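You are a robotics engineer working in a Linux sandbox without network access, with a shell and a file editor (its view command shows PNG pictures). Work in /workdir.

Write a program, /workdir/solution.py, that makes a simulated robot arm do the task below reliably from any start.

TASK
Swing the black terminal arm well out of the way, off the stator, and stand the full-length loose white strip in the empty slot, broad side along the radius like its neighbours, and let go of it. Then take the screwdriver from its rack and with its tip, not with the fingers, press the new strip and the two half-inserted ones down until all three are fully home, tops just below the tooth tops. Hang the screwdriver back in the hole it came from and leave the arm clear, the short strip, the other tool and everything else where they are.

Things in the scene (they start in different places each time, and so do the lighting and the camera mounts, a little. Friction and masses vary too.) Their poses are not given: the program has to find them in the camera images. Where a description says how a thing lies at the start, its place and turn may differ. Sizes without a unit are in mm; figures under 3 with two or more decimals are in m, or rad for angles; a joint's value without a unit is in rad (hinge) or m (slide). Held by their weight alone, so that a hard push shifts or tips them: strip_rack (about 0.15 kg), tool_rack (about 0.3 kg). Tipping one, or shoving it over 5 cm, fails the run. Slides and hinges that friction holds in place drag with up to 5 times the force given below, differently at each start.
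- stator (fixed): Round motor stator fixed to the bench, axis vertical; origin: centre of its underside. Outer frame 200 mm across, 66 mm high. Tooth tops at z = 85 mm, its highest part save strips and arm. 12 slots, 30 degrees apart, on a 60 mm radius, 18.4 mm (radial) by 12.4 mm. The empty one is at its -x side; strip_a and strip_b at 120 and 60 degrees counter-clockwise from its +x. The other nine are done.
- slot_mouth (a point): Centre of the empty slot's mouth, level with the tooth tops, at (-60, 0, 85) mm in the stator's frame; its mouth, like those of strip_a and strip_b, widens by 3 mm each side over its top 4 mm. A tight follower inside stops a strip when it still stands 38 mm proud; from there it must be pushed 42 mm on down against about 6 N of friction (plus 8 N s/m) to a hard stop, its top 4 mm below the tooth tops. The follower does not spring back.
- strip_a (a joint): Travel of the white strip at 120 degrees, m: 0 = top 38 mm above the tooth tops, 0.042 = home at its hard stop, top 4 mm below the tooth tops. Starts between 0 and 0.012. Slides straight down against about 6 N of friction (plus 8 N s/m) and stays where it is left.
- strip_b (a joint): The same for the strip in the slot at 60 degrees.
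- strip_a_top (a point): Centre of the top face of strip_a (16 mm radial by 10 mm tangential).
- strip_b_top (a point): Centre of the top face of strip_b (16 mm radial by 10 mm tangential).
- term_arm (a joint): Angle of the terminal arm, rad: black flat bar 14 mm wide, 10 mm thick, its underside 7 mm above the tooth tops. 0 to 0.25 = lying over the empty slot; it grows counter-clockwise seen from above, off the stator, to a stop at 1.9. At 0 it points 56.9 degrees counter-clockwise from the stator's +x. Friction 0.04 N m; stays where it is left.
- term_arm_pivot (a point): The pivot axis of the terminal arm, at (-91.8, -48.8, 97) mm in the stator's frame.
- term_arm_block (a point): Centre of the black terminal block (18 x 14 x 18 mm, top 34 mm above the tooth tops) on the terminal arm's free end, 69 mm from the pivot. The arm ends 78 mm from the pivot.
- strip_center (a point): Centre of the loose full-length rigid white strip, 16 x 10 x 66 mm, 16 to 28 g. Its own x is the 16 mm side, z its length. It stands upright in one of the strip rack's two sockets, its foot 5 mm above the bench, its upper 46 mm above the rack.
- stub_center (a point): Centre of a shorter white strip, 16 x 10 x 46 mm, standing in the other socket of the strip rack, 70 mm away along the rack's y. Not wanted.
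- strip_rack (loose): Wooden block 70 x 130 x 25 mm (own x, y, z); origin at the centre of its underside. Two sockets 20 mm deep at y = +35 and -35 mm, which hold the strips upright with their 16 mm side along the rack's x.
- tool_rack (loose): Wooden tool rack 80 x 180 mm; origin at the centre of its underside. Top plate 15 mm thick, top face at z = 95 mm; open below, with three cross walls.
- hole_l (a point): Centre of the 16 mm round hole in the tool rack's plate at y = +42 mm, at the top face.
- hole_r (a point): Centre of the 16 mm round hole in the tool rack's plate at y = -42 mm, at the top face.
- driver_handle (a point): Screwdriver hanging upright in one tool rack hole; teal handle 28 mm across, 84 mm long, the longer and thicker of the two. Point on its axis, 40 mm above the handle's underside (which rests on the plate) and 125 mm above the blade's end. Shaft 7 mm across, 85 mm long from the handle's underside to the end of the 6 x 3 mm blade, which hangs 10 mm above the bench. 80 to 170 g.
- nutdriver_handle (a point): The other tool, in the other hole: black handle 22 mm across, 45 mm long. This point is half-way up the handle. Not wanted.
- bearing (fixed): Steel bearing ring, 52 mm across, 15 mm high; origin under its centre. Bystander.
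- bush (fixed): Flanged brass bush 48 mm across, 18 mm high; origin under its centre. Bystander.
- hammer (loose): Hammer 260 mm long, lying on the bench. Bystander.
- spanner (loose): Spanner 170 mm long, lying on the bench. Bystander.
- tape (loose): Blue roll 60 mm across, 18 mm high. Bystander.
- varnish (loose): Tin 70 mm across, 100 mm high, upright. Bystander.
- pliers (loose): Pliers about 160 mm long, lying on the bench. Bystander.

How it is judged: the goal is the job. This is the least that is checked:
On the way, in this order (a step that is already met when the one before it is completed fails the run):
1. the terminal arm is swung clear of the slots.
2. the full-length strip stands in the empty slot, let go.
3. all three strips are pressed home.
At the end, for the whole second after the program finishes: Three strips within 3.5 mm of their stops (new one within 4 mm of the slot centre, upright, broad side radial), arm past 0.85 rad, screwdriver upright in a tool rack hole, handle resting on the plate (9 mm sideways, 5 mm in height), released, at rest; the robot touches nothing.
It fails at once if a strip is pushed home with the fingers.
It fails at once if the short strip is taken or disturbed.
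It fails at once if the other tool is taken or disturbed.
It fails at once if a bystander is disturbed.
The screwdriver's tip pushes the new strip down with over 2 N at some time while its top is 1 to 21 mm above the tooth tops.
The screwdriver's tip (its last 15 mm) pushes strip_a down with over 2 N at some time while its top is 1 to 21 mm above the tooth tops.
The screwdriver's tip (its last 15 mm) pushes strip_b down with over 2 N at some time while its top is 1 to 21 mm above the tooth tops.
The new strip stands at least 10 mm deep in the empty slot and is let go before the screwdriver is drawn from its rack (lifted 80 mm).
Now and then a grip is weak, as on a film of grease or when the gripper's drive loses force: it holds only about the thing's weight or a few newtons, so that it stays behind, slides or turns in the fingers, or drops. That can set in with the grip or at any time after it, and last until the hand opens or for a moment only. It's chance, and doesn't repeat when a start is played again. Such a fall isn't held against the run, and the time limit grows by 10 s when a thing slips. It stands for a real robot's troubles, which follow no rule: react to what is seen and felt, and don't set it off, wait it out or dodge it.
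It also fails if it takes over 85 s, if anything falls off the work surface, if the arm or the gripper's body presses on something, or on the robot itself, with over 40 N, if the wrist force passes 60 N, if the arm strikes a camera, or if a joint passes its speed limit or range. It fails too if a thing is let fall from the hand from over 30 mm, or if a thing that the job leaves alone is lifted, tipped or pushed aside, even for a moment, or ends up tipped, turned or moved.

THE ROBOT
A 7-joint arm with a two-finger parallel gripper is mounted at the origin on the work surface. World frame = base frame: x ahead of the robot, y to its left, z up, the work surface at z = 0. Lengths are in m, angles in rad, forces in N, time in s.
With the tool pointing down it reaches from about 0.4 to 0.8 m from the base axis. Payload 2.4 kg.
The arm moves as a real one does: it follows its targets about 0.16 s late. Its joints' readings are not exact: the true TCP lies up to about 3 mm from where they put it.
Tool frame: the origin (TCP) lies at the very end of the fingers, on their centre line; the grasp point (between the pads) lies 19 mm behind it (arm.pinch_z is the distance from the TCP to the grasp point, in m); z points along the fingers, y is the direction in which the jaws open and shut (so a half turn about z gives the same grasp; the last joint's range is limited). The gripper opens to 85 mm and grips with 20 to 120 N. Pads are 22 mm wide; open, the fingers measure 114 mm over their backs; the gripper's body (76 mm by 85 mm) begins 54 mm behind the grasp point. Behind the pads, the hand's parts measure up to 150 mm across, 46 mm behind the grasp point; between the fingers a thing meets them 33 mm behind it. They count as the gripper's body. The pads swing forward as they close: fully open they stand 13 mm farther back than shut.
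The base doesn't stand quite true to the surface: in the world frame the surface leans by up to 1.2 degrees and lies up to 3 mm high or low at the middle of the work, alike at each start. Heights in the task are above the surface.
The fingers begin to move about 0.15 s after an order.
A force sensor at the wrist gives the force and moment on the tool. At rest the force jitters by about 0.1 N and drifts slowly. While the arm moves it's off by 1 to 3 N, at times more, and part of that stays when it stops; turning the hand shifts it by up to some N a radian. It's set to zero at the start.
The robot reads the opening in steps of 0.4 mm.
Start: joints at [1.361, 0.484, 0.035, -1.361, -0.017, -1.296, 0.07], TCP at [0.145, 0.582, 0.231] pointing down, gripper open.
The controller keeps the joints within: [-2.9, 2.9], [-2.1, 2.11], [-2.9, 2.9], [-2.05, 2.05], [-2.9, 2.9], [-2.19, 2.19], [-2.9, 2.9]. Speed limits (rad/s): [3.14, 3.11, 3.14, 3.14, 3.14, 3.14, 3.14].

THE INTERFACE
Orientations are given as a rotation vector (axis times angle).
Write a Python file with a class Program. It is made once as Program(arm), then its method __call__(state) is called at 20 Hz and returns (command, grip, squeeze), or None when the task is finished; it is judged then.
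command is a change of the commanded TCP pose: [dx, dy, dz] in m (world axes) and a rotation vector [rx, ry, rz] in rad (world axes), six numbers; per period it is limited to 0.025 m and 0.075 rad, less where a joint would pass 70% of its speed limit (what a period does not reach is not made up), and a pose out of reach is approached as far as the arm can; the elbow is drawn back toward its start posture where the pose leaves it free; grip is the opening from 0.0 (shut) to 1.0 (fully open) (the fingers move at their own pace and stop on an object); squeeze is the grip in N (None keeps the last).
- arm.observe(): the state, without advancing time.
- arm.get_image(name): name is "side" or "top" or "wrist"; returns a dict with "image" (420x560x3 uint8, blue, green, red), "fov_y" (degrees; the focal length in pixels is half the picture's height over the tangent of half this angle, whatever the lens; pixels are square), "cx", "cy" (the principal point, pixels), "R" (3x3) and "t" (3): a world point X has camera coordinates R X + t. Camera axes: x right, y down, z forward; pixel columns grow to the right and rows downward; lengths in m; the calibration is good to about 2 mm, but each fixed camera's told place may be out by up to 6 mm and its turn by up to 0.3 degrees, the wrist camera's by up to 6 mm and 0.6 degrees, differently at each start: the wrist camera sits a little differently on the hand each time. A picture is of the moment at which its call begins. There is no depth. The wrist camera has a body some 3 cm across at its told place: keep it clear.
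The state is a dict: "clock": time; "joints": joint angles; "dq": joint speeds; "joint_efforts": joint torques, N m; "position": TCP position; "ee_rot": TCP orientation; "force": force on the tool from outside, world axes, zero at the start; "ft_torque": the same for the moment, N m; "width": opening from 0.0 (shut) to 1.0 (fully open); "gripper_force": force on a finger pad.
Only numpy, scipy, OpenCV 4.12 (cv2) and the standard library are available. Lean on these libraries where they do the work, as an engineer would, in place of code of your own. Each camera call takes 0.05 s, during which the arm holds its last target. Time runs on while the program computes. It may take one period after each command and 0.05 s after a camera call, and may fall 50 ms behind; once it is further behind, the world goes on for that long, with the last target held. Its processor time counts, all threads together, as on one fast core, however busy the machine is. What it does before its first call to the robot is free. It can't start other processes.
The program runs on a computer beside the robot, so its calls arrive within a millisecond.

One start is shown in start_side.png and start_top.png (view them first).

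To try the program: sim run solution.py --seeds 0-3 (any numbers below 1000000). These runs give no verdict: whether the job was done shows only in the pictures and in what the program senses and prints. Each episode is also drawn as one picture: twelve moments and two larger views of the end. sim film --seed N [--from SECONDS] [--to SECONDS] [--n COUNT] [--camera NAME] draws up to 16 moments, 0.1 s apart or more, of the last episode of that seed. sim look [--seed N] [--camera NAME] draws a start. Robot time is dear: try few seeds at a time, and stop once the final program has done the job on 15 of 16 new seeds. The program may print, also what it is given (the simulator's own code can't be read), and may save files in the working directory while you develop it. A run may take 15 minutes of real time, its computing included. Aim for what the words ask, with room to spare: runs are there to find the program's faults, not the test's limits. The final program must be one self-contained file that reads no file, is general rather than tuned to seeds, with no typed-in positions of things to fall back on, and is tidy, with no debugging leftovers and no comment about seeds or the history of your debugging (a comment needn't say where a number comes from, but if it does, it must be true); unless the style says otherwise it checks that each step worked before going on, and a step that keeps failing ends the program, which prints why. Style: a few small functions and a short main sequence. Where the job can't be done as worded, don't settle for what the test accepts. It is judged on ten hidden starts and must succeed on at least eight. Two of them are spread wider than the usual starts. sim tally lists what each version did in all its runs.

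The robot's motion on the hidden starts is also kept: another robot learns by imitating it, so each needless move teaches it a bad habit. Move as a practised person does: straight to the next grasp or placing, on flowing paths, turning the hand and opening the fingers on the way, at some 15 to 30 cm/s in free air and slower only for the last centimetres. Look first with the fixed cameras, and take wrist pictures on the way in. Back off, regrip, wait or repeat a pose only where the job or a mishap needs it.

```bash
cd /workdir; ls -la; sim --help; sim run --help; sim look --help; sim film --help; nproc; python3 -V
```

View /workdir/start_side.png

View /workdir/start_top.png

```text
total 636
drwxr-xr-x  3 agent agent   4096 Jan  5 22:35 .
drwxr-xr-x 23 root  root    4096 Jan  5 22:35 ..
drwxr-xr-x  2 agent agent   4096 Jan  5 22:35 pics
-rw-r--r--  1 agent agent 314481 Jan  1  1970 start_side.png
-rw-r--r--  1 agent agent 321644 Jan  1  1970 start_top.png
usage: sim [-h] {run,look,film,tally} ...

positional arguments:
  {run,look,film,tally}

options:
  -h, --help            show this help message and exit
usage: sim run [-h] [--seeds SEEDS] [--film] program

positional arguments:
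  program

options:
  -h, --help     show this help message and exit
  --seeds SEEDS
  --film
usage: sim look [-h] [--seed SEED] [--camera CAMERA]

options:
  -h, --help       show this help message and exit
  --seed SEED
  --camera CAMERA
usage: sim film [-h] [--seed SEED] [--from START] [--to STOP] [--n N]
                [--camera CAMERA]

options:
  -h, --help       show this help message and exit
  --seed SEED
  --from START
  --to STOP
  --n N
  --camera CAMERA
4
Python 3.13.15
```

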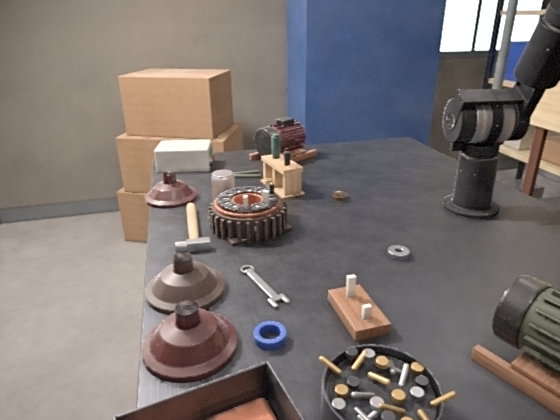

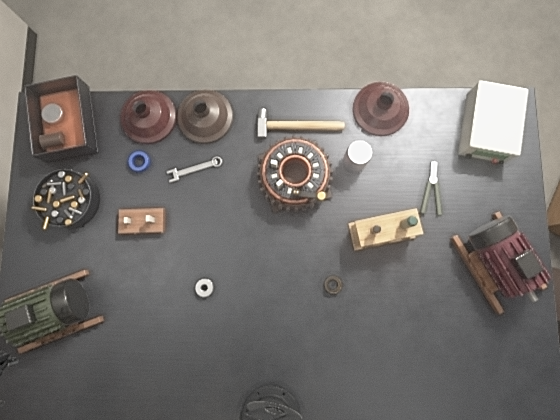

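```bash
cd /workdir; mkdir -p d; cat > probe0.py <<'E'
import numpy as np, pickle, time, os
class Program:
    def __init__(s, arm):
        s.arm=arm
    def __call__(s, st):
        d={n:s.arm.get_image(n) for n in ('side','top','wrist')}
        d['st']=st
        print(st, s.arm.pinch_z, [a for a in dir(s.arm) if a[0]!='_'])
        for n in ('side','top','wrist'):
            c=d[n]; print(n,{k:v for k,v in c.items() if k!='image'}, -np.array(c['R']).T@np.array(c['t']))
        f='d/s_%d.pkl'%time.time_ns()
        pickle.dump(d,open(f,'wb')); print(f)
        return None
E
time sim run probe0.py --seeds 0-7; ls d pics
```

```text
seed 0: ran (1.45 s)
  peaks (forces smoothed over 0.04 s; joint_speed as a share of its limit): {'wrist_N': 0.03, 'joint_speed': 0.0}
  printed:
    {'clock': 0.0, 'joints': array([ 1.3607338 ,  0.484515  ,  0.03539308, -1.36186383, -0.0170057 ,
           -1.29652668,  0.07011449]), 'dq': array([-0.00069433, -0.00040555, -0.00037794, -0.00011959,  0.00041454,
            0.00154311,  0.00024928]), 'joint_efforts': array([-6.21030113e-01, -3.89381874e+01, -1.76411382e+00,  1.42971670e+01,
           -6.51967911e-01,  1.99017569e-02,  1.22125874e-02]), 'position': array([0.14464671, 0.58189458, 0.23090567]), 'ee_rot': array([ 2.47444153e+00,  1.93468779e+00, -1.30940714e-03]), 'force': array([0., 0., 0.]), 'ft_torque': array([-0.00244005, -0.00157832, -0.00367022]), 'gripper_force': 0.0, 'width': 0.9976580796252926} 0.0187 ['PlanningError', 'get_image', 'observe', 'pinch_z']
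    side {'fov_y': 52.407897950316546, 'cx': 278.9944648831425, 'cy': 196.61949543188732, 'R': array([[-0.97419056,  0.22292749,  0.03544134],
           [ 0.04718111,  0.35463969, -0.93381188],
           [-0.22074124, -0.90803856, -0.3560046 ]]), 't': array([0.58697386, 0.08099999, 1.27535281])} [0.84952569 0.99849111 0.50886708]
    top {'fov_y': 53.345334585034934, 'cx': 277.6493238405876, 'cy': 204.83805628116775, 'R': array([[-0.00724898, -0.99996472,  0.0042428 ],
           [-0.98721822,  0.00648092, -0.15924254],
           [ 0.15920942, -0.00534291, -0.98723038]]), 't': array([-0.03950533,  0.60267819,  1.14874525])} [ 0.41179745 -0.0372722   1.23021582]
    wrist {'fov_y': 50.11218564354368, 'cx': 275.3712131040016, 'cy': 204.49004179217576, 'R': array([[ 0.97069058, -0.24032978, -0.00118264],
           [-0.23041782, -0.93203253,  0.27968374],
           [-0.06831859, -0.27121387, -0.96009146]]), 't': array([-0.02153546,  0.53910085,  0.54642928])} [0.18245399 0.64548311 0.37381888]
    d/s_1799188626376877674.pkl
seed 1: ran (1.45 s)
  peaks (forces smoothed over 0.04 s; joint_speed as a share of its limit): {'wrist_N': 0.03, 'joint_speed': 0.0}
  printed:
    {'clock': 0.0, 'joints': array([ 1.36074311,  0.48452353,  0.03538009, -1.3618731 , -0.01700307,
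           -1.29650205,  0.07009608]), 'dq': array([-0.00058946, -0.00013922,  0.00099028,  0.00050081,  0.00050456,
            0.00099875,  0.00045474]), 'joint_efforts': array([-6.19251789e-01, -3.89249550e+01, -1.75775251e+00,  1.43129187e+01,
           -6.40180644e-01,  2.49839310e-02,  1.20054034e-02]), 'position': array([0.14464774, 0.58189693, 0.23089739]), 'ee_rot': array([ 2.47442803e+00,  1.93470845e+00, -1.29837060e-03]), 'force': array([0., 0., 0.]), 'ft_torque': array([ 0.00362181, -0.00828654,  0.00245166]), 'gripper_force': 0.0, 'width': 0.9976580796252926} 0.0187 ['PlanningError', 'get_image', 'observe', 'pinch_z']
    side {'fov_y': 52.407897950316546, 'cx': 278.9944648831425, 'cy': 196.61949543188732, 'R': array([[-0.97019197,  0.24228494, -0.00505475],
           [ 0.09295575,  0.35280198, -0.93106927],
           [-0.22380073, -0.9037858 , -0.36480742]]), 't': array([0.58126937, 0.05090017, 1.2963743 ])} [0.84934093 1.0128542  0.52325672]
    top {'fov_y': 53.345334585034934, 'cx': 277.6493238405876, 'cy': 204.83805628116775, 'R': array([[-0.01990183, -0.99980039, -0.00176137],
           [-0.98566544,  0.01991561, -0.16753209],
           [ 0.16753373, -0.00159807, -0.98586505]]), 't': array([-0.0165852 ,  0.5992053 ,  1.16769743])} [ 0.39465718 -0.02664936  1.25154899]
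    wrist {'fov_y': 50.11218564354368, 'cx': 275.3712131040016, 'cy': 204.49004179217576, 'R': array([[ 0.97069058, -0.24032978, -0.00118264],
           [-0.23041782, -0.93203253,  0.27968374],
           [-0.06831859, -0.27121387, -0.96009146]]), 't': array([-0.02153774,  0.53909925,  0.54643456])} [0.18245619 0.64548251 0.37382439]
    d/s_1799188626379270506.pkl
seed 2: ran (1.45 s)
  peaks (forces smoothed over 0.04 s; joint_speed as a share of its limit): {'wrist_N': 0.03, 'joint_speed': 0.0}
  printed:
    {'clock': 0.0, 'joints': array([ 1.36075565,  0.48452385,  0.03538608, -1.3618647 , -0.0170132 ,
           -1.29649458,  0.07010229]), 'dq': array([ 0.00046987,  0.00014692,  0.00064576, -0.00064241,  0.00041603,
            0.00063284,  0.00023306]), 'joint_efforts': array([-6.21268830e-01, -3.89371008e+01, -1.77752940e+00,  1.42970227e+01,
           -6.48342750e-01,  2.07998220e-02, -2.10036058e-03]), 'position': array([0.14464148, 0.58190532, 0.23090066]), 'ee_rot': array([ 2.47441841e+00,  1.93472932e+00, -1.27274921e-03]), 'force': array([0., 0., 0.]), 'ft_torque': array([ 0.00091214,  0.0047587 , -0.00259177]), 'gripper_force': 0.0, 'width': 0.9976580796252926} 0.0187 ['PlanningError', 'get_image', 'observe', 'pinch_z']
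    side {'fov_y': 52.407897950316546, 'cx': 278.9944648831425, 'cy': 196.61949543188732, 'R': array([[-0.97770905,  0.20893683,  0.02074632],
           [ 0.06070894,  0.37589915, -0.92466981],
           [-0.2009961 , -0.90279856, -0.38020433]]), 't': array([0.6033695 , 0.07041781, 1.29527592])} [0.84599024 1.01683713 0.54506504]
    top {'fov_y': 53.345334585034934, 'cx': 277.6493238405876, 'cy': 204.83805628116775, 'R': array([[ 0.01488443, -0.99944653,  0.02975025],
           [-0.98651173, -0.01952953, -0.16252137],
           [ 0.16301243, -0.02692994, -0.98625642]]), 't': array([-0.05310684,  0.60473607,  1.1728772 ])} [ 0.40617613 -0.00968173  1.25662015]
    wrist {'fov_y': 50.11218564354368, 'cx': 275.3712131040016, 'cy': 204.49004179217576, 'R': array([[ 0.97069058, -0.24032978, -0.00118264],
           [-0.23041782, -0.93203253,  0.27968374],
           [-0.06831859, -0.27121387, -0.96009146]]), 't': array([-0.02154181,  0.53909195,  0.5464399 ])} [0.18245883 0.64547618 0.37383155]
    d/s_1799188626393066696.pkl
seed 3: ran (1.45 s)
  peaks (forces smoothed over 0.04 s; joint_speed as a share of its limit): {'wrist_N': 0.03, 'joint_speed': 0.0}
  printed:
    {'clock': 0.0, 'joints': array([ 1.36074661,  0.48452217,  0.03537678, -1.36186576, -0.01699054,
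           -1.29650696,  0.07010522]), 'dq': array([ 9.55261335e-05,  2.88452091e-04,  7.44654039e-05, -4.75432543e-04,
            6.85892235e-05,  1.80535868e-05,  1.39539805e-04]), 'joint_efforts': array([-6.07834481e-01, -3.89314501e+01, -1.77062090e+00,  1.42849382e+01,
           -6.48686768e-01,  2.84802472e-02,  1.47670649e-02]), 'position': array([0.144644  , 0.58189887, 0.23090066]), 'ee_rot': array([ 2.47444780e+00,  1.93469981e+00, -1.30498118e-03]), 'force': array([0., 0., 0.]), 'ft_torque': array([-0.00241048, -0.003351  , -0.00512425]), 'gripper_force': 0.0, 'width': 0.9976580796252926} 0.0187 ['PlanningError', 'get_image', 'observe', 'pinch_z']
    side {'fov_y': 52.407897950316546, 'cx': 278.9944648831425, 'cy': 196.61949543188732, 'R': array([[-0.97521998,  0.21999292,  0.02343318],
           [ 0.05201527,  0.33094445, -0.94221557],
           [-0.21503583, -0.91764856, -0.33418663]]), 't': array([0.57168509, 0.09893155, 1.28682703])} [0.82908668 1.02234746 0.50985884]
    top {'fov_y': 53.345334585034934, 'cx': 277.6493238405876, 'cy': 204.83805628116775, 'R': array([[ 0.02307291, -0.99972239, -0.00477386],
           [-0.9908571 , -0.02223286, -0.13307109],
           [ 0.13292801,  0.00780055, -0.991095  ]]), 't': array([-0.03014092,  0.58211472,  1.19062919])} [ 0.41921996 -0.02647804  1.25734539]
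    wrist {'fov_y': 50.11218564354368, 'cx': 275.3712131040016, 'cy': 204.49004179217576, 'R': array([[ 0.97069058, -0.24032978, -0.00118264],
           [-0.23041782, -0.93203253,  0.27968374],
           [-0.06831859, -0.27121387, -0.96009146]]), 't': array([-0.02153735,  0.53909738,  0.54643179])} [0.1824552  0.64548011 0.37382226]
    d/s_1799188626381721318.pkl
seed 4: ran (1.45 s)
  peaks (forces smoothed over 0.04 s; joint_speed as a share of its limit): {'wrist_N': 0.03, 'joint_speed': 0.0}
  printed:
    {'clock': 0.0, 'joints': array([ 1.36074531,  0.48452392,  0.03538345, -1.36185829, -0.01700113,
           -1.29650759,  0.07008502]), 'dq': array([-1.84527866e-04, -4.27003003e-04, -1.13244618e-04,  4.95473103e-05,
            3.43635621e-04,  3.10746586e-04,  1.37680405e-04]), 'joint_efforts': array([-6.16520149e-01, -3.89478099e+01, -1.77545646e+00,  1.42994494e+01,
           -6.54706358e-01,  3.82200260e-02, -5.30591124e-03]), 'position': array([0.14464505, 0.58190242, 0.23090271]), 'ee_rot': array([ 2.47441976e+00,  1.93473281e+00, -1.29150638e-03]), 'force': array([0., 0., 0.]), 'ft_torque': array([ 0.00951788, -0.00683614,  0.01022111]), 'gripper_force': 0.0, 'width': 0.9976580796252926} 0.0187 ['PlanningError', 'get_image', 'observe', 'pinch_z']
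    side {'fov_y': 52.407897950316546, 'cx': 278.9944648831425, 'cy': 196.61949543188732, 'R': array([[-0.96463929,  0.26257596,  0.02291059],
           [ 0.07646911,  0.36199035, -0.92904008],
           [-0.252237  , -0.89443661, -0.36926907]]), 't': array([0.5634788 , 0.07645134, 1.29844413])} [0.86522329 0.98574533 0.53759198]
    top {'fov_y': 53.345334585034934, 'cx': 277.6493238405876, 'cy': 204.83805628116775, 'R': array([[ 0.01159377, -0.99986874, -0.01131784],
           [-0.9855634 , -0.00951448, -0.16903925],
           [ 0.16890938,  0.01311425, -0.98554434]]), 't': array([-0.03012415,  0.60181593,  1.17048071])} [ 0.39577183 -0.0397442   1.2549502 ]
    wrist {'fov_y': 50.11218564354368, 'cx': 275.3712131040016, 'cy': 204.49004179217576, 'R': array([[ 0.97069058, -0.24032978, -0.00118264],
           [-0.23041782, -0.93203253,  0.27968374],
           [-0.06831859, -0.27121387, -0.96009146]]), 't': array([-0.02153737,  0.53910144,  0.54643536])} [0.18245639 0.64548485 0.37382454]
    d/s_1799188631165299929.pkl
seed 5: ran (1.45 s)
  peaks (forces smoothed over 0.04 s; joint_speed as a share of its limit): {'wrist_N': 0.03, 'joint_speed': 0.0}
  printed:
    {'clock': 0.0, 'joints': array([ 1.36074732,  0.48451405,  0.03538103, -1.36187996, -0.01699936,
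           -1.29651929,  0.0700822 ]), 'dq': array([-0.00032893, -0.00074424,  0.00043407, -0.00013077,  0.0003847 ,
           -0.00045008, -0.00027811]), 'joint_efforts': array([-6.11000942e-01, -3.89510238e+01, -1.76332874e+00,  1.42788474e+01,
           -6.57094178e-01,  1.75135734e-02,  1.76125356e-02]), 'position': array([0.14464227, 0.58189002, 0.23090018]), 'ee_rot': array([ 2.47440505e+00,  1.93472642e+00, -1.31930757e-03]), 'force': array([0., 0., 0.]), 'ft_torque': array([-0.00080437,  0.00215304,  0.00345135]), 'gripper_force': 0.0, 'width': 0.9976580796252926} 0.0187 ['PlanningError', 'get_image', 'observe', 'pinch_z']
    side {'fov_y': 52.407897950316546, 'cx': 278.9944648831425, 'cy': 196.61949543188732, 'R': array([[-0.97280514,  0.23146929, -0.00849333],
           [ 0.08925676,  0.34078197, -0.93589576],
           [-0.21373675, -0.91120229, -0.35217465]]), 't': array([0.58063556, 0.0767489 , 1.28413902])} [0.8324626  1.00955648 0.52900171]
    top {'fov_y': 53.345334585034934, 'cx': 277.6493238405876, 'cy': 204.83805628116775, 'R': array([[-0.01574411, -0.99969167,  0.01920125],
           [-0.98778036,  0.01257279, -0.15534443],
           [ 0.15505512, -0.02141238, -0.98767374]]), 't': array([-0.03231122,  0.59270048,  1.16406769])} [ 0.40445452 -0.0148277   1.24241223]
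    wrist {'fov_y': 50.11218564354368, 'cx': 275.3712131040016, 'cy': 204.49004179217576, 'R': array([[ 0.97069058, -0.24032978, -0.00118264],
           [-0.23041782, -0.93203253,  0.27968374],
           [-0.06831859, -0.27121387, -0.96009146]]), 't': array([-0.02154037,  0.5390926 ,  0.54643635])} [0.18245734 0.64547617 0.37382796]
    d/s_1799188630788805850.pkl
seed 6: ran (1.45 s)
  peaks (forces smoothed over 0.04 s; joint_speed as a share of its limit): {'wrist_N': 0.03, 'joint_speed': 0.0}
  printed:
    {'clock': 0.0, 'joints': array([ 1.36073296,  0.48451252,  0.0353807 , -1.36186975, -0.01701629,
           -1.29649619,  0.07009831]), 'dq': array([ 7.00949850e-05, -4.83144063e-04, -1.28603703e-05,  1.02592616e-04,
            2.14551263e-04,  2.66932271e-04,  2.05594971e-04]), 'joint_efforts': array([-6.05298419e-01, -3.89256407e+01, -1.76354910e+00,  1.42995408e+01,
           -6.62941245e-01,  2.75825812e-02,  2.76678988e-03]), 'position': array([0.14465799, 0.58189865, 0.23090585]), 'ee_rot': array([ 2.47443921e+00,  1.93470064e+00, -1.26125780e-03]), 'force': array([0., 0., 0.]), 'ft_torque': array([0.00418733, 0.00152382, 0.00194211]), 'gripper_force': 0.0, 'width': 0.9976580796252926} 0.0187 ['PlanningError', 'get_image', 'observe', 'pinch_z']
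    side {'fov_y': 52.407897950316546, 'cx': 278.9944648831425, 'cy': 196.61949543188732, 'R': array([[-0.9701351 ,  0.23950777,  0.03839174],
           [ 0.04739285,  0.34238112, -0.93836511],
           [-0.23789034, -0.90852144, -0.34350689]]), 't': array([0.56519038, 0.10759444, 1.28922708])} [0.84990648 0.99908465 0.52212262]
    top {'fov_y': 53.345334585034934, 'cx': 277.6493238405876, 'cy': 204.83805628116775, 'R': array([[ 0.01270128, -0.99990385,  0.00556421],
           [-0.98960302, -0.01336732, -0.14320326],
           [ 0.14326387, -0.00368749, -0.98967766]]), 't': array([-0.05322315,  0.60482968,  1.16957675])} [ 0.43165919 -0.04082027  1.2444137 ]
    wrist {'fov_y': 50.11218564354368, 'cx': 275.3712131040016, 'cy': 204.49004179217576, 'R': array([[ 0.97069058, -0.24032978, -0.00118264],
           [-0.23041782, -0.93203253,  0.27968374],
           [-0.06831859, -0.27121387, -0.96009146]]), 't': array([-0.02153746,  0.53909895,  0.54643347])} [0.18245577 0.645482   0.37382343]
    d/s_1799188630852608415.pkl
seed 7: ran (1.45 s)
  peaks (forces smoothed over 0.04 s; joint_speed as a share of its limit): {'wrist_N': 0.03, 'joint_speed': 0.0}
  printed:
    {'clock': 0.0, 'joints': array([ 1.36073638,  0.48452424,  0.03537871, -1.36188353, -0.01700105,
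           -1.29651628,  0.07009782]), 'dq': array([ 5.52818583e-05, -4.55905140e-05,  8.04503410e-04, -5.30585780e-04,
            3.32856566e-04,  7.34963495e-04, -1.30873204e-04]), 'joint_efforts': array([-5.93878511e-01, -3.89462763e+01, -1.78555665e+00,  1.43117860e+01,
           -6.55679279e-01,  5.67556306e-03,  1.31851419e-02]), 'position': array([0.14465014, 0.58188699, 0.23089286]), 'ee_rot': array([ 2.47442518e+00,  1.93468615e+00, -1.32944106e-03]), 'force': array([0., 0., 0.]), 'ft_torque': array([-0.00511137,  0.00342301,  0.00927314]), 'gripper_force': 0.0, 'width': 0.9976580796252926} 0.0187 ['PlanningError', 'get_image', 'observe', 'pinch_z']
    side {'fov_y': 52.407897950316546, 'cx': 278.9944648831425, 'cy': 196.61949543188732, 'R': array([[-0.96969094,  0.24409275, -0.01087225],
           [ 0.10350694,  0.37007358, -0.92321821],
           [-0.22132733, -0.89636169, -0.38412229]]), 't': array([0.56930166, 0.03494535, 1.27869739])} [0.83144026 0.99428059 0.52962795]
    top {'fov_y': 53.345334585034934, 'cx': 277.6493238405876, 'cy': 204.83805628116775, 'R': array([[ 0.02927259, -0.99952394, -0.00974733],
           [-0.98472201, -0.02716173, -0.17200234],
           [ 0.17165571,  0.01463336, -0.98504832]]), 't': array([-0.03550363,  0.59675489,  1.1505508 ])} [ 0.39117835 -0.03611427  1.2356453 ]
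    wrist {'fov_y': 50.11218564354368, 'cx': 275.3712131040016, 'cy': 204.49004179217576, 'R': array([[ 0.97069058, -0.24032978, -0.00118264],
           [-0.23041782, -0.93203253,  0.27968374],
           [-0.06831859, -0.27121387, -0.96009146]]), 't': array([-0.02153882,  0.53909991,  0.54643824])} [0.18245765 0.64548386 0.37382774]
    d/s_1799188631085667622.pkl
8 run
d:
s_1799188626376877674.pkl
s_1799188626379270506.pkl
s_1799188626381721318.pkl
s_1799188626393066696.pkl
s_1799188630788805850.pkl
s_1799188630852608415.pkl
s_1799188631085667622.pkl
s_1799188631165299929.pkl

pics:

real	0m9.472s
user	0m0.026s
sys	0m0.007s
```

```bash
cd /workdir; cat > m.py <<'E'
import pickle,glob,cv2,numpy as np,os
fs=sorted(glob.glob('d/s_*.pkl'))
for f,i in zip(fs,[0,1,3,2,5,6,7,4]): os.rename(f,'d/start%d.pkl'%i)
D=[pickle.load(open('d/start%d.pkl'%i,'rb')) for i in range(8)]
for n in ('top','side'):
    ims=[d[n]['image'] for d in D]+[D[0]['wrist']['image']]
    cv2.imwrite(f'd/{n}.png',np.vstack([np.hstack(ims[i:i+3]) for i in (0,3,6)]))
cv2.imwrite('d/z.png',cv2.resize(D[0]['top']['image'][110:270,100:440],None,fx=5,fy=5,interpolation=cv2.INTER_CUBIC))
E
python3 m.py; sim tally
```

View /workdir/d/top.png

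View /workdir/d/side.png

View /workdir/d/z.png

```text
version 1, probe0.py: 8 runs, on seeds 0-7; peak wrist force 0 N, highest fall 0 mm, largest shift of a thing to be left alone 0 mm
The program as it stands hasn't run.
```

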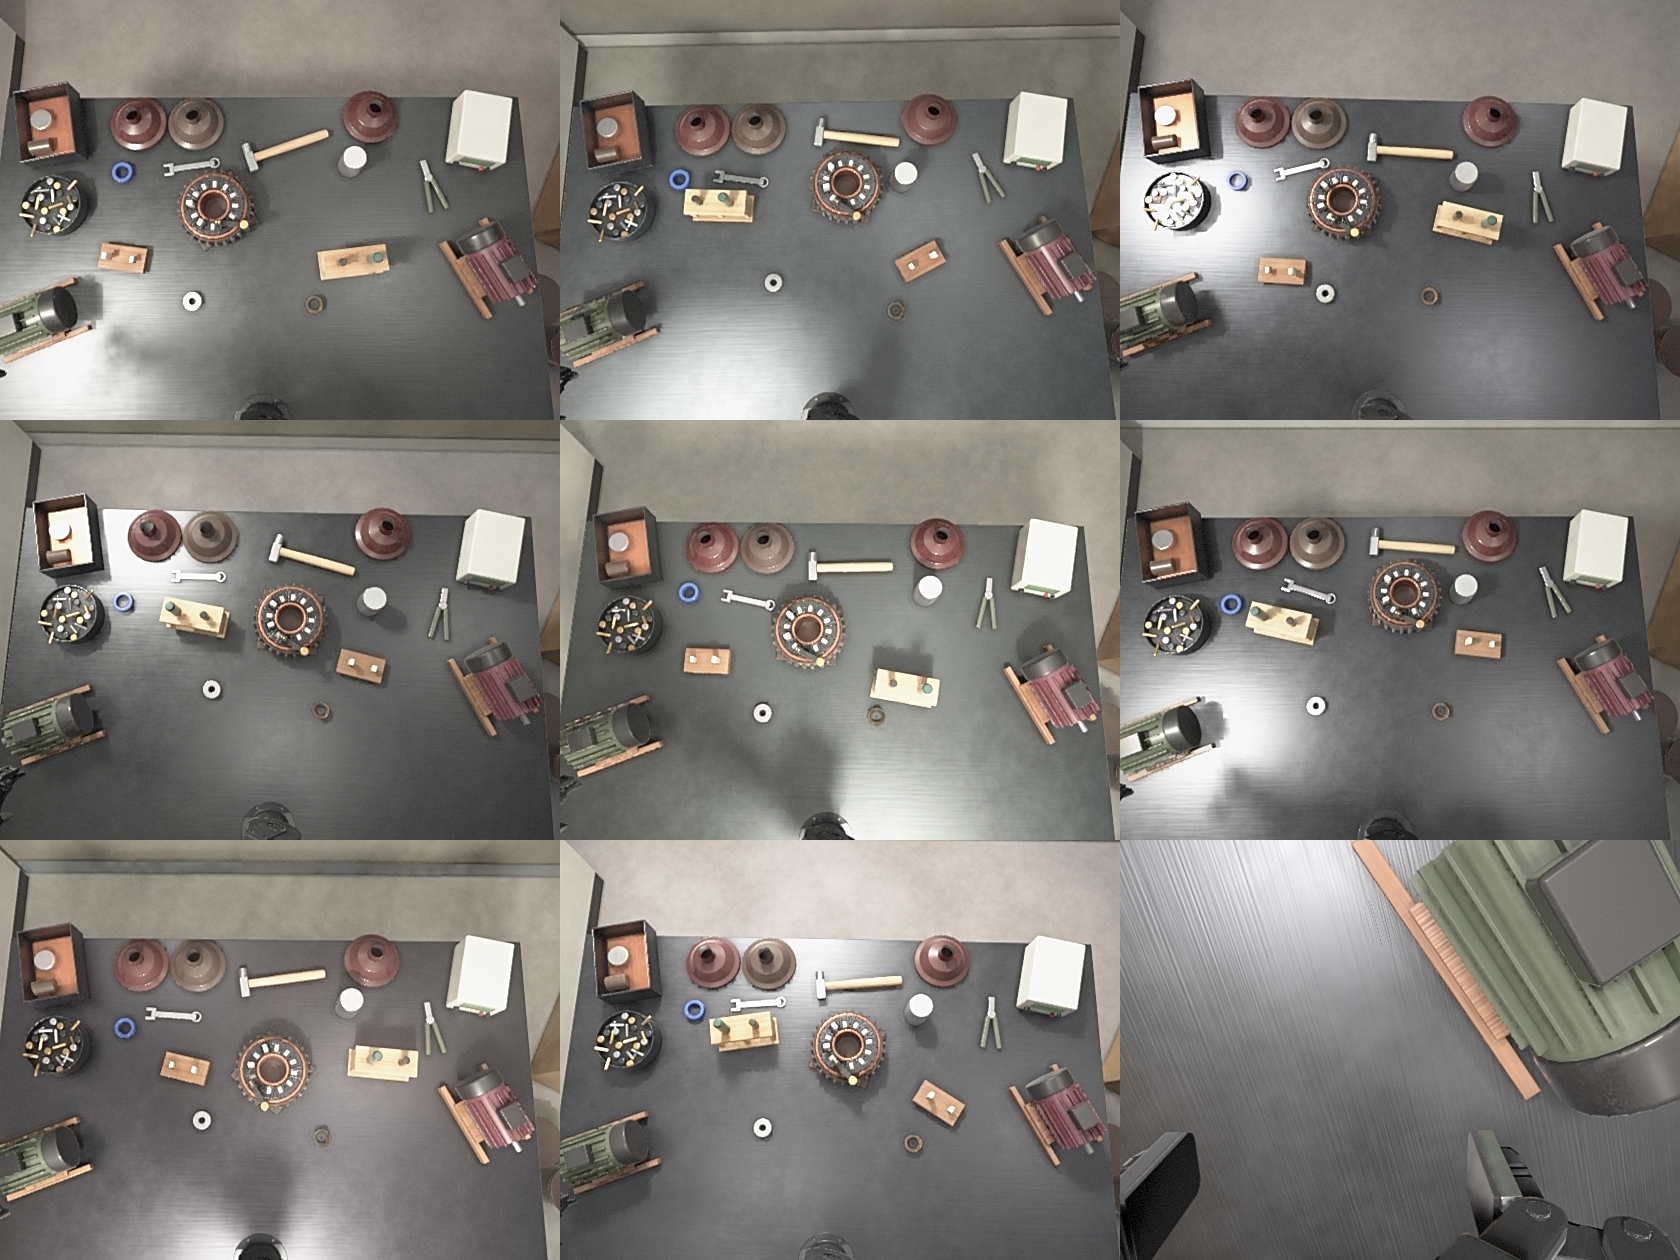

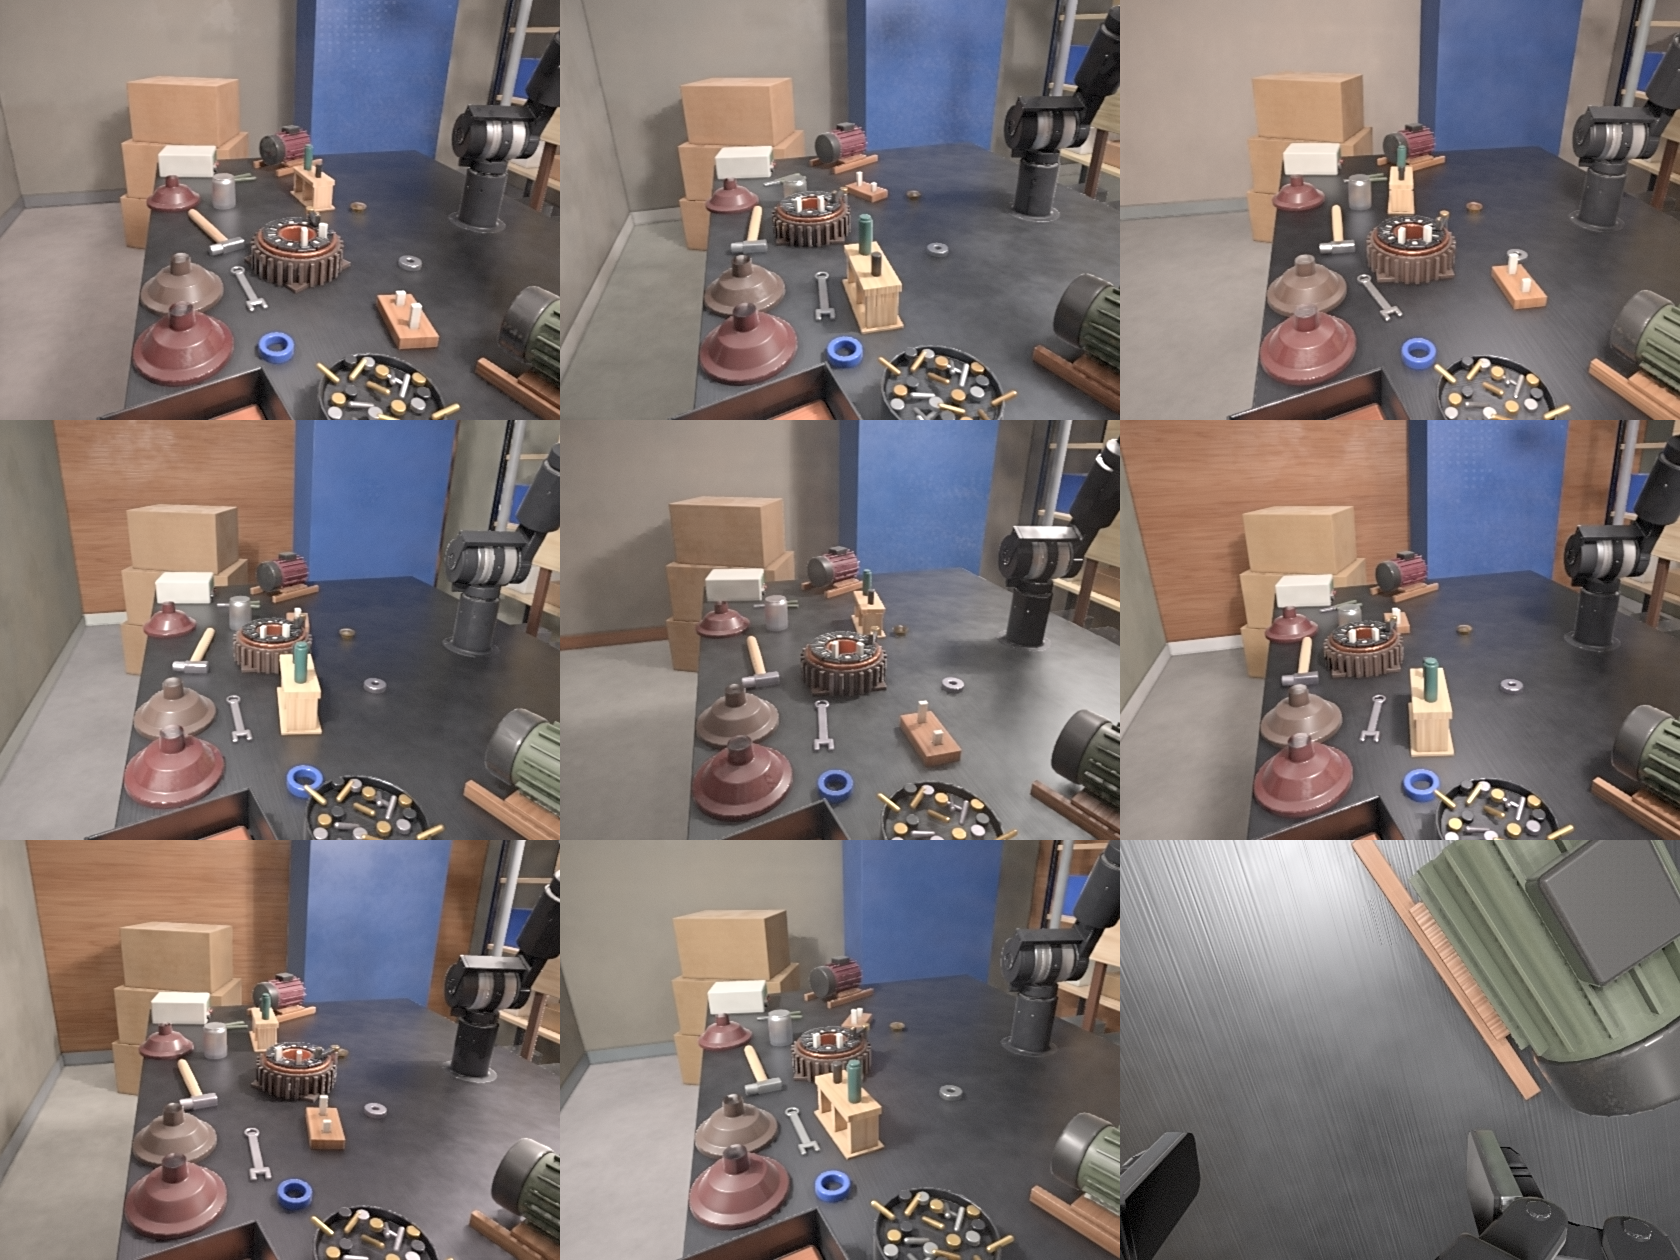

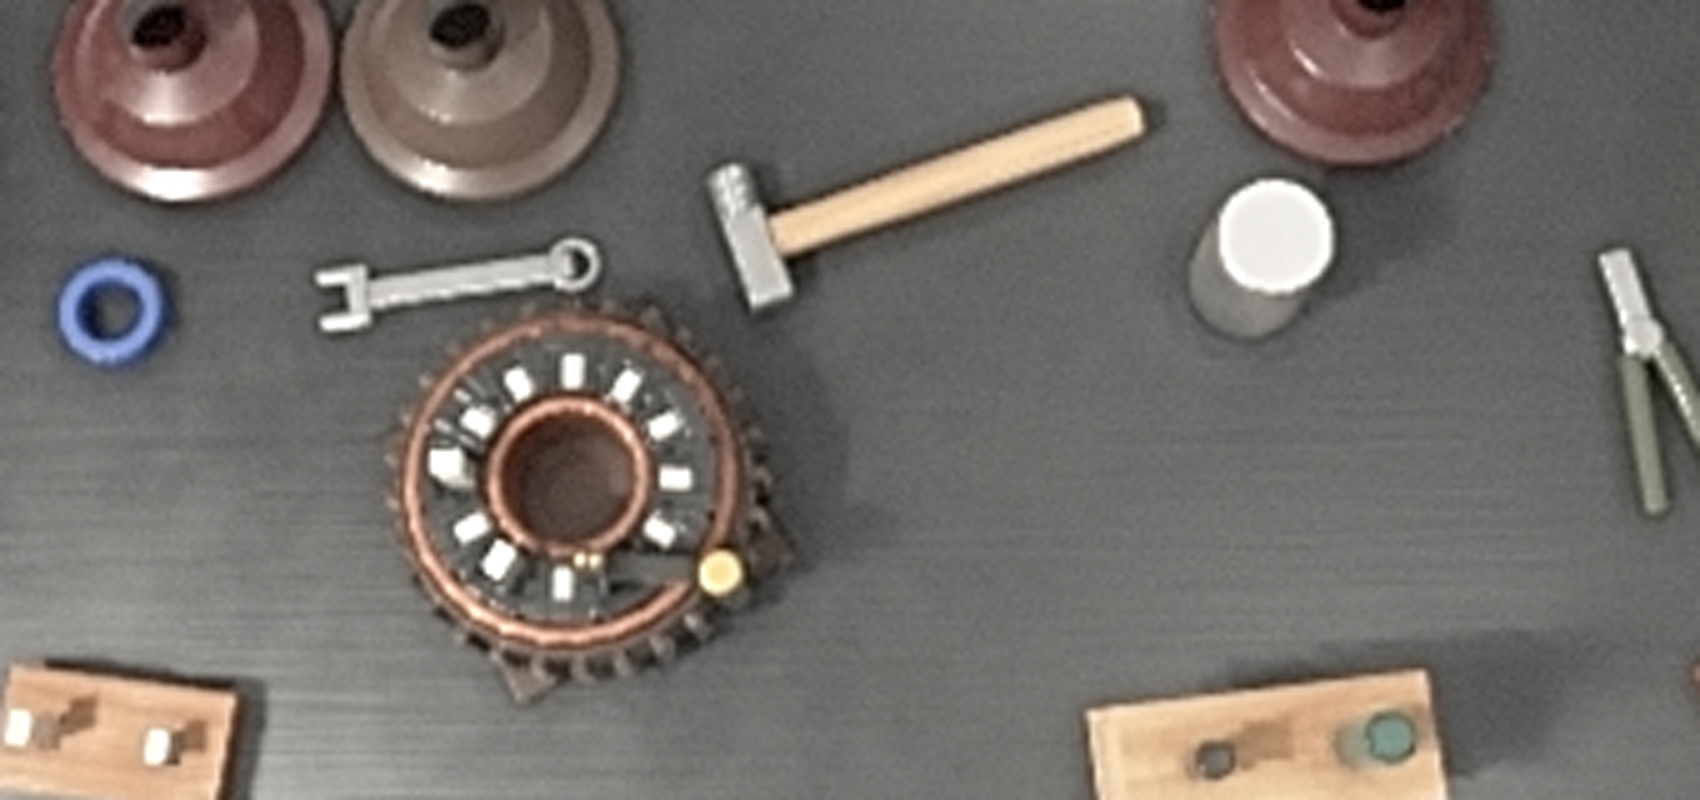

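```bash
cd /workdir; cat > m.py <<'E'
import pickle,glob,cv2,numpy as np,os
D=[pickle.load(open('d/start%d.pkl'%i,'rb')) for i in range(8)]
def proj(c,X):
    P=X@np.array(c['R']).T+c['t']; f=210/np.tan(np.radians(c['fov_y'])/2)
    return P[...,:2]/P[...,2:]*f+[c['cx'],c['cy']]
def ortho(c,z):
    x=np.arange(.85,.3,-.00125); y=np.arange(.55,-.55,-.00125)
    X,Y=np.meshgrid(x,y,indexing='ij')
    uv=proj(c,np.dstack([X,Y,0*X+z])).astype('f4')
    im=cv2.remap(c['image'],uv,None,cv2.INTER_CUBIC)
    im[40::80,::4]=(0,255,0); im[::4,40::80]=(0,255,0)
    return im
ims=[ortho(d['top'],.085) for d in D]
cv2.imwrite('d/z.png',np.vstack([np.hstack(ims[i:i+2]) for i in (0,2,4,6)]))
E
python3 m.py
```

View /workdir/d/z.png

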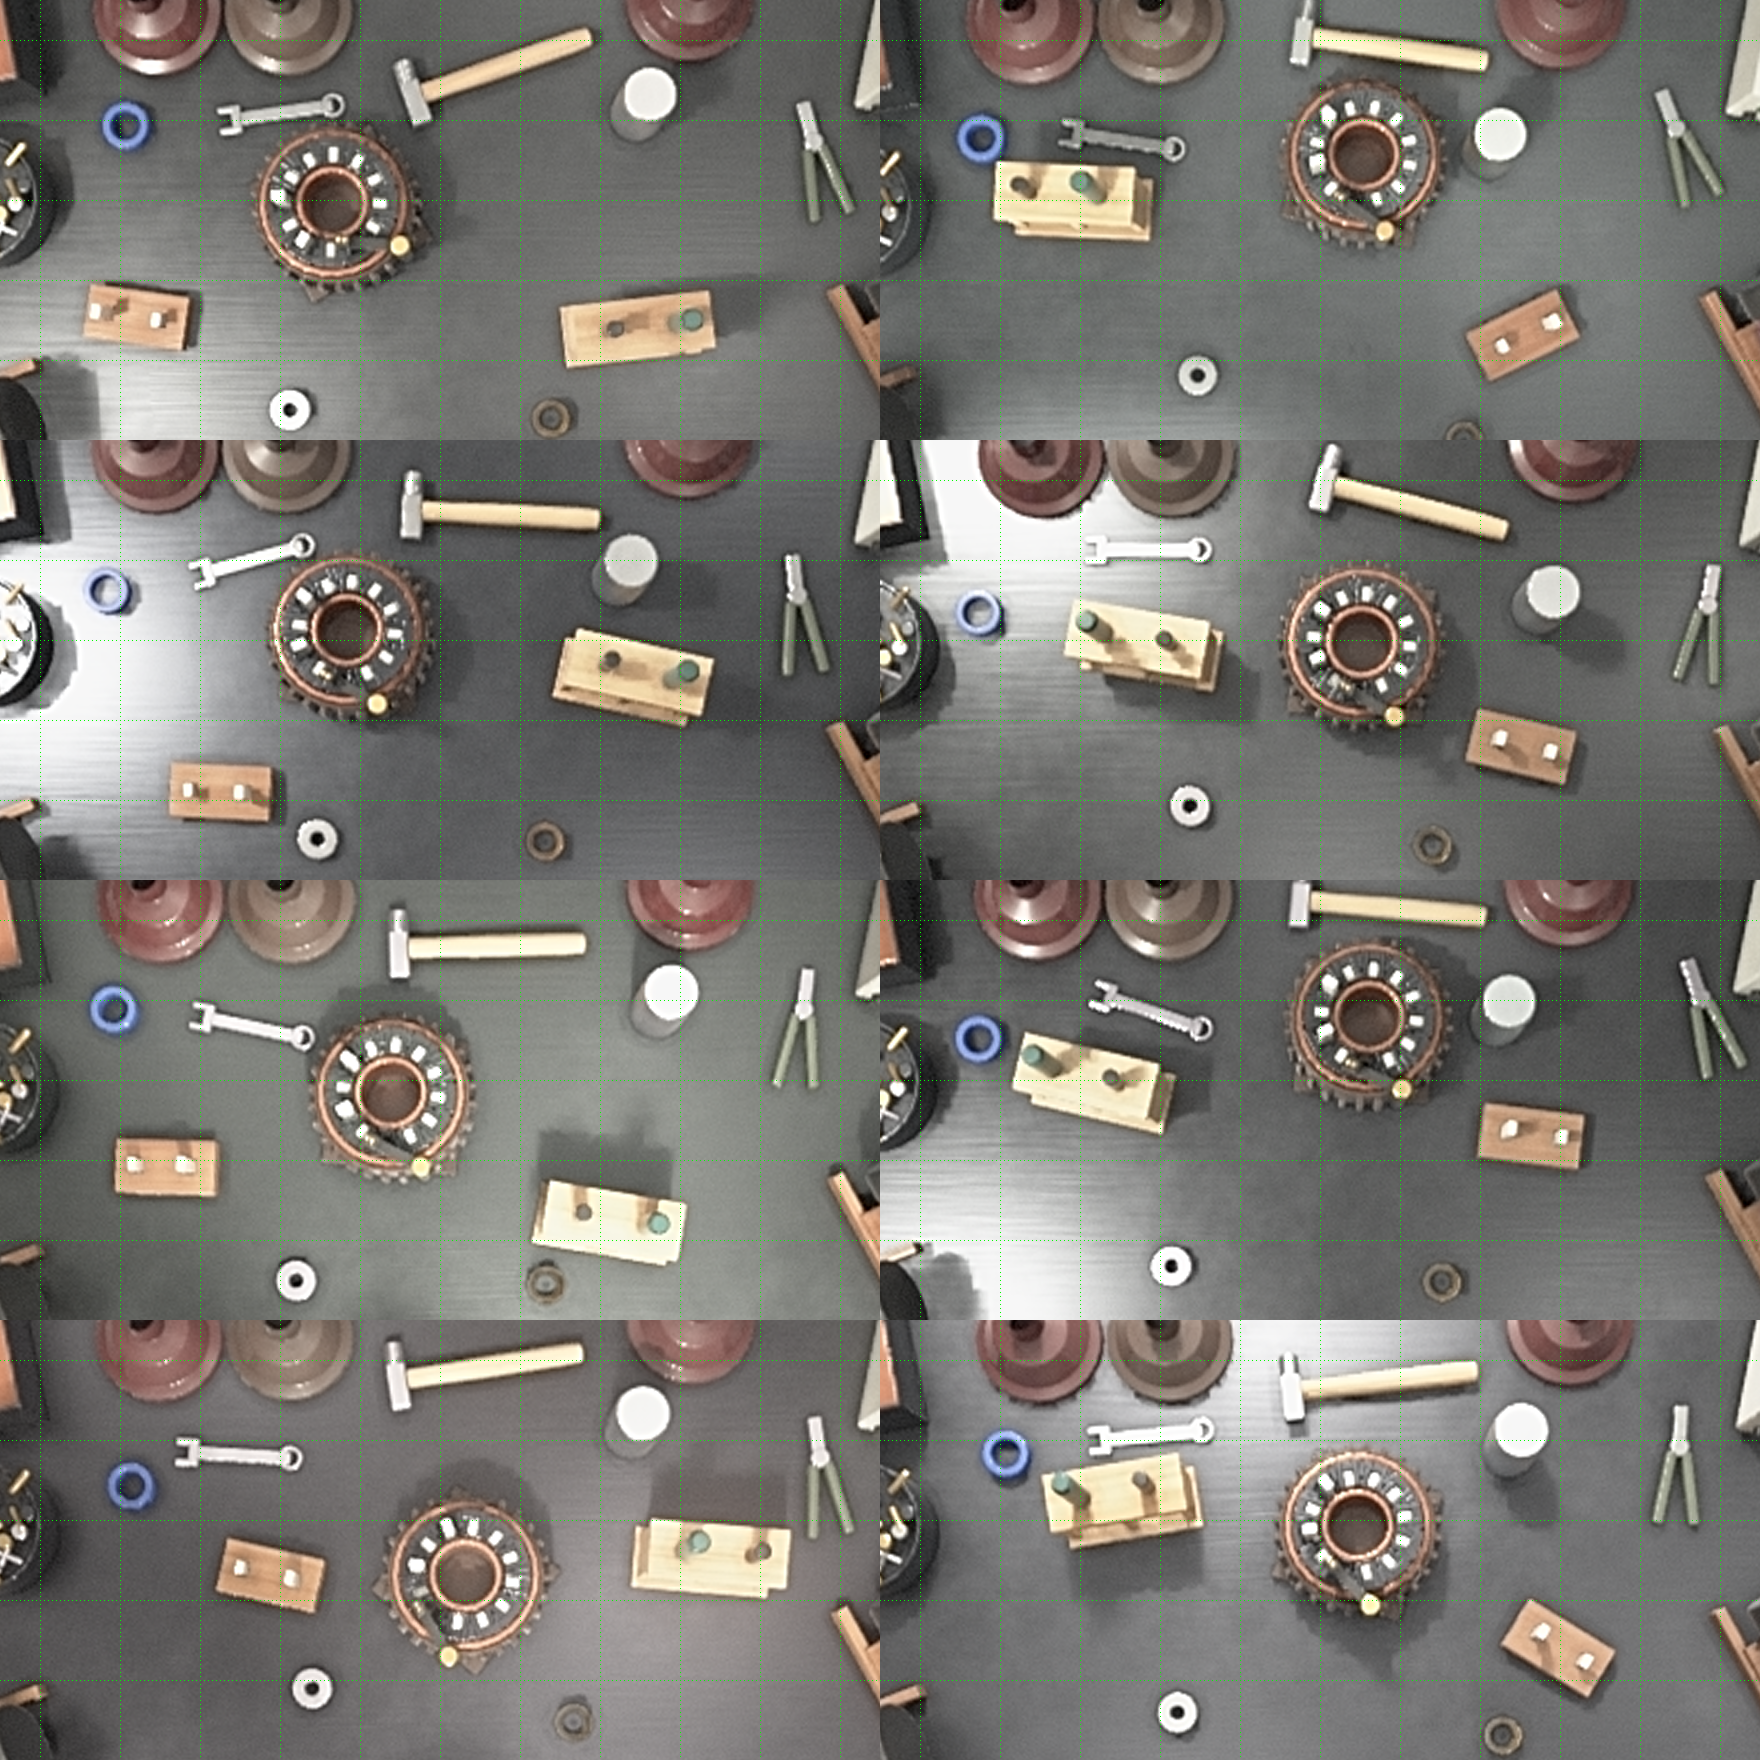

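```bash
cd /workdir; cat > lib.py <<'E'
import cv2
import numpy as np
from scipy.optimize import least_squares
from scipy.spatial.transform import Rotation as Rot
cv2.setNumThreads(1)
PIVOT = np.array([-0.0918, -0.0488, 0.097])
def rz(a): return Rot.from_rotvec([0,0,a]).as_matrix()
def polar(r,a,z=0.): 
    return np.stack(np.broadcast_arrays(r*np.cos(a), r*np.sin(a), z),-1)
class View:
    def __init__(s, shot):
        s.image=shot['image']; s.R=np.array(shot['R']); s.t=np.array(shot['t'])
        s.f=210/np.tan(np.radians(shot['fov_y'])/2); s.c=np.array([shot['cx'],shot['cy']])
    def project(s,X):
        P=X@s.R.T+s.t
        return P[...,:2]/P[...,2:]*s.f+s.c
    def sample(s,X,img=None):
        return cv2.remap(s.image if img is None else img,s.project(X).astype('f4'),None,cv2.INTER_LINEAR).astype('f4')
    def on_plane(s,uv,z):
        o=-s.R.T@s.t; d=np.append((uv-s.c)/s.f,1)@s.R
        return o+d*(z-o[2])/d[2]
CELL=.0025
def grid(z):
    x,y=np.meshgrid(np.arange(.2,.92,CELL),np.arange(-.6,.6,CELL),indexing='ij')
    return np.dstack([x,y,0*x+z])
def kernel_xy(r):
    n=int(r/CELL); return np.mgrid[-n:n+1,-n:n+1]*CELL
def match(img,k):
    n=len(k)//2
    return cv2.matchTemplate(cv2.copyMakeBorder(img,n,n,n,n,cv2.BORDER_REPLICATE),k.astype('f4'),cv2.TM_CCOEFF_NORMED)
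def peak(s): return np.unravel_index(s.argmax(),s.shape)
def find_stator(top):
    G=grid(.08); b,g,r=cv2.split(top.sample(G))
    rad=np.hypot(*kernel_xy(.1))
    s=match(r-g,np.exp(-((rad-.041)/.005)**2)+np.exp(-((rad-.087)/.005)**2))
    c=G[peak(s)]*[1,1,0]
    yaws=np.radians(np.arange(-180,180.))[:,None]
    done=np.radians([0,30,90,150,210,240,270,300,330])
    white=top.sample(c+polar(.06,yaws+done,.081)).min(2).mean(1)
    cap=top.sample(c+polar(.104,yaws+np.arctan2(PIVOT[1],PIVOT[0]),.11)+polar(.006,np.arange(6)*np.pi/3))
    brass=(cap[...,1]*1.5-cap[...,0]).mean(1)
    return c,yaws[np.argmax(white+brass),0],s.max()
def find_driver(top):
    G=grid(.17); b,g,r=cv2.split(top.sample(G))
    teal=cv2.GaussianBlur(g-r,(0,0),2); wood=cv2.blur(((r-b>15)&(r>130)).astype('f4'),(31,31))
    s=teal*np.minimum(wood,.25)*4
    return G[peak(s)],s.max()
def find_rack(top,avoid):
    G=grid(.025); b,g,r=cv2.split(top.sample(G))
    wood=np.clip((r-g)/(r+20)/.12,0,1)*(r>90)
    wood=cv2.morphologyEx(wood,cv2.MORPH_CLOSE,np.ones((9,9)))
    free=np.all([np.hypot(*(G-a).transpose(2,0,1)[:2])>.12 for a in avoid],0)
    x,y=kernel_xy(.09); best=(-1,)
    for yaw in np.radians(np.arange(-90,90,6)):
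        u=abs(x*np.cos(yaw)+y*np.sin(yaw))-.035; v=abs(y*np.cos(yaw)-x*np.sin(yaw))-.065
        d=np.maximum(u,v); inner=d<0; rim=(d>.002)&(d<.016)
        s=cv2.filter2D(wood,-1,(inner/inner.sum()-rim/rim.sum()).astype('f4'))*free
        if s.max()>best[0]: best=(s.max(),G[peak(s)],yaw)
    return best[1],best[2],best[0]
E
cat > m.py <<'E'
from lib import *
import pickle,time
np.set_printoptions(precision=3,suppress=True)
for i in range(8):
    d=pickle.load(open('d/start%d.pkl'%i,'rb')); top=View(d['top']); t=time.time()
    s=find_stator(top); dr=find_driver(top); r=find_rack(top,[s[0],dr[0]])
    print(i,np.hstack(s),np.hstack(dr),np.hstack(r),time.time()-t)
E
python3 m.py
cat > probe1_body.py <<'E'
import pickle,time
def down(yaw): return rz(yaw)@np.diag([1.,-1,-1])
class Program:
    def __init__(s,arm):
        s.arm=arm; s.g=s.main(); s.log=[]; s.shots=[]; s.grip=1.
    def __call__(s,st):
        s.st=st
        return next(s.g,None)
    def move(s,p,yaw,wait=10,tilt=0):
        p0,R0=s.p.copy(),s.R.copy(); w=Rot.from_matrix(down(yaw)@Rot.from_rotvec([0,tilt,0]).as_matrix()@R0.T).as_rotvec()
        n=int(max(np.linalg.norm(p-p0)/.2,np.linalg.norm(w)/.7,.5)*20)
        for i in range(1,n+1+wait):
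            u=min(i/n,1); u=u*u*(3-2*u)
            q=p0+(p-p0)*u; R=Rot.from_rotvec(w*u).as_matrix()@R0
            c=np.r_[q-s.p,Rot.from_matrix(R@s.R.T).as_rotvec()]; s.p,s.R=q,R
            s.log.append((s.st,q,R))
            if i==int(n*.8): s.snap('mv')
            yield c,s.grip,40
    def snap(s,tag):
        a=s.arm.observe(); im=s.arm.get_image('wrist'); s.shots.append((tag,a,im))
    def main(s):
        s.p=s.st['position'].copy(); s.R=Rot.from_rotvec(s.st['ee_rot']).as_matrix()
        T=s.arm.get_image('top'); top=View(T); S=s.arm.get_image('side')
        c,yaw,_=find_stator(top); d,_=find_driver(top); r,ry,_=find_rack(top,[c,d])
        s.snap('start')
        slot=c+polar(-.06,yaw)
        s.grip=0
        for dz,dy,off,tl in [(.25,0,(0,0),0),(.25,0,(0,.1),0),(.25,0,(0.05,-.08),0),(.2,1.2,(.05,0),0),(.2,-1.2,(.05,0),0),(.2,0,(.0,0),.3),(.19,0,(0.02,0),0),(.145,0,(0.02,0),0)]:
            yield from s.move(slot+[*off,dz],yaw+dy,tilt=tl); s.snap('stator')
        s.grip=.45
        yield from s.move(slot+[0,0,.22],yaw,0)
        for z in (.2,.14,.09):
            yield from s.move(np.r_[r[:2],z],ry); s.snap('rack')
        s.grip=.7
        yield from s.move(np.r_[r[:2],.25],ry,0)
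        for z in (.28,.23,.2):
            yield from s.move(np.r_[d[:2],z],0); s.snap('driver')
        pickle.dump((T,S,s.log,s.shots),open('d/p1_%.3f.pkl'%c[0],'wb'))
E
cat lib.py probe1_body.py > probe1.py
```

```text
0 [0.598 0.135 0.    0.506 0.784] [ 0.448 -0.293  0.17  17.132] [ 0.458  0.402  0.025 -0.105  0.777] 0.2621140480041504
1 [ 0.658 -0.055  0.    -0.244  0.733] [ 0.605  0.275  0.17  20.697] [ 0.433 -0.265  0.025  0.419  0.773] 0.22708582878112793
2 [ 0.615  0.117  0.    -0.087  0.784] [ 0.55  -0.288  0.17  17.185] [ 0.413  0.29   0.025 -0.105  0.801] 0.22095632553100586
3 [ 0.598 -0.053  0.    -0.105  0.79 ] [ 0.61   0.27   0.17  12.958] [ 0.47  -0.263  0.025 -0.209  0.884] 0.18820834159851074
4 [ 0.585  0.062  0.    -0.105  0.719] [ 0.418 -0.258  0.17  27.902] [ 0.82   0.597  0.025 -1.571  0.762] 0.19075870513916016
5 [ 0.68  -0.06   0.    -0.087  0.752] [ 0.615  0.332  0.17  20.248] [ 0.538 -0.275  0.025 -0.105  0.903] 0.22524738311767578
6 [ 0.533 -0.033  0.    -0.681  0.771] [ 0.563 -0.303  0.17  14.445] [ 0.818  0.597  0.025 -1.571  0.768] 0.21466755867004395
7 [ 0.595 -0.048  0.    -0.349  0.768] [ 0.63   0.297  0.17  19.327] [ 0.82   0.597  0.025 -1.571  0.762] 0.21907567977905273
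```

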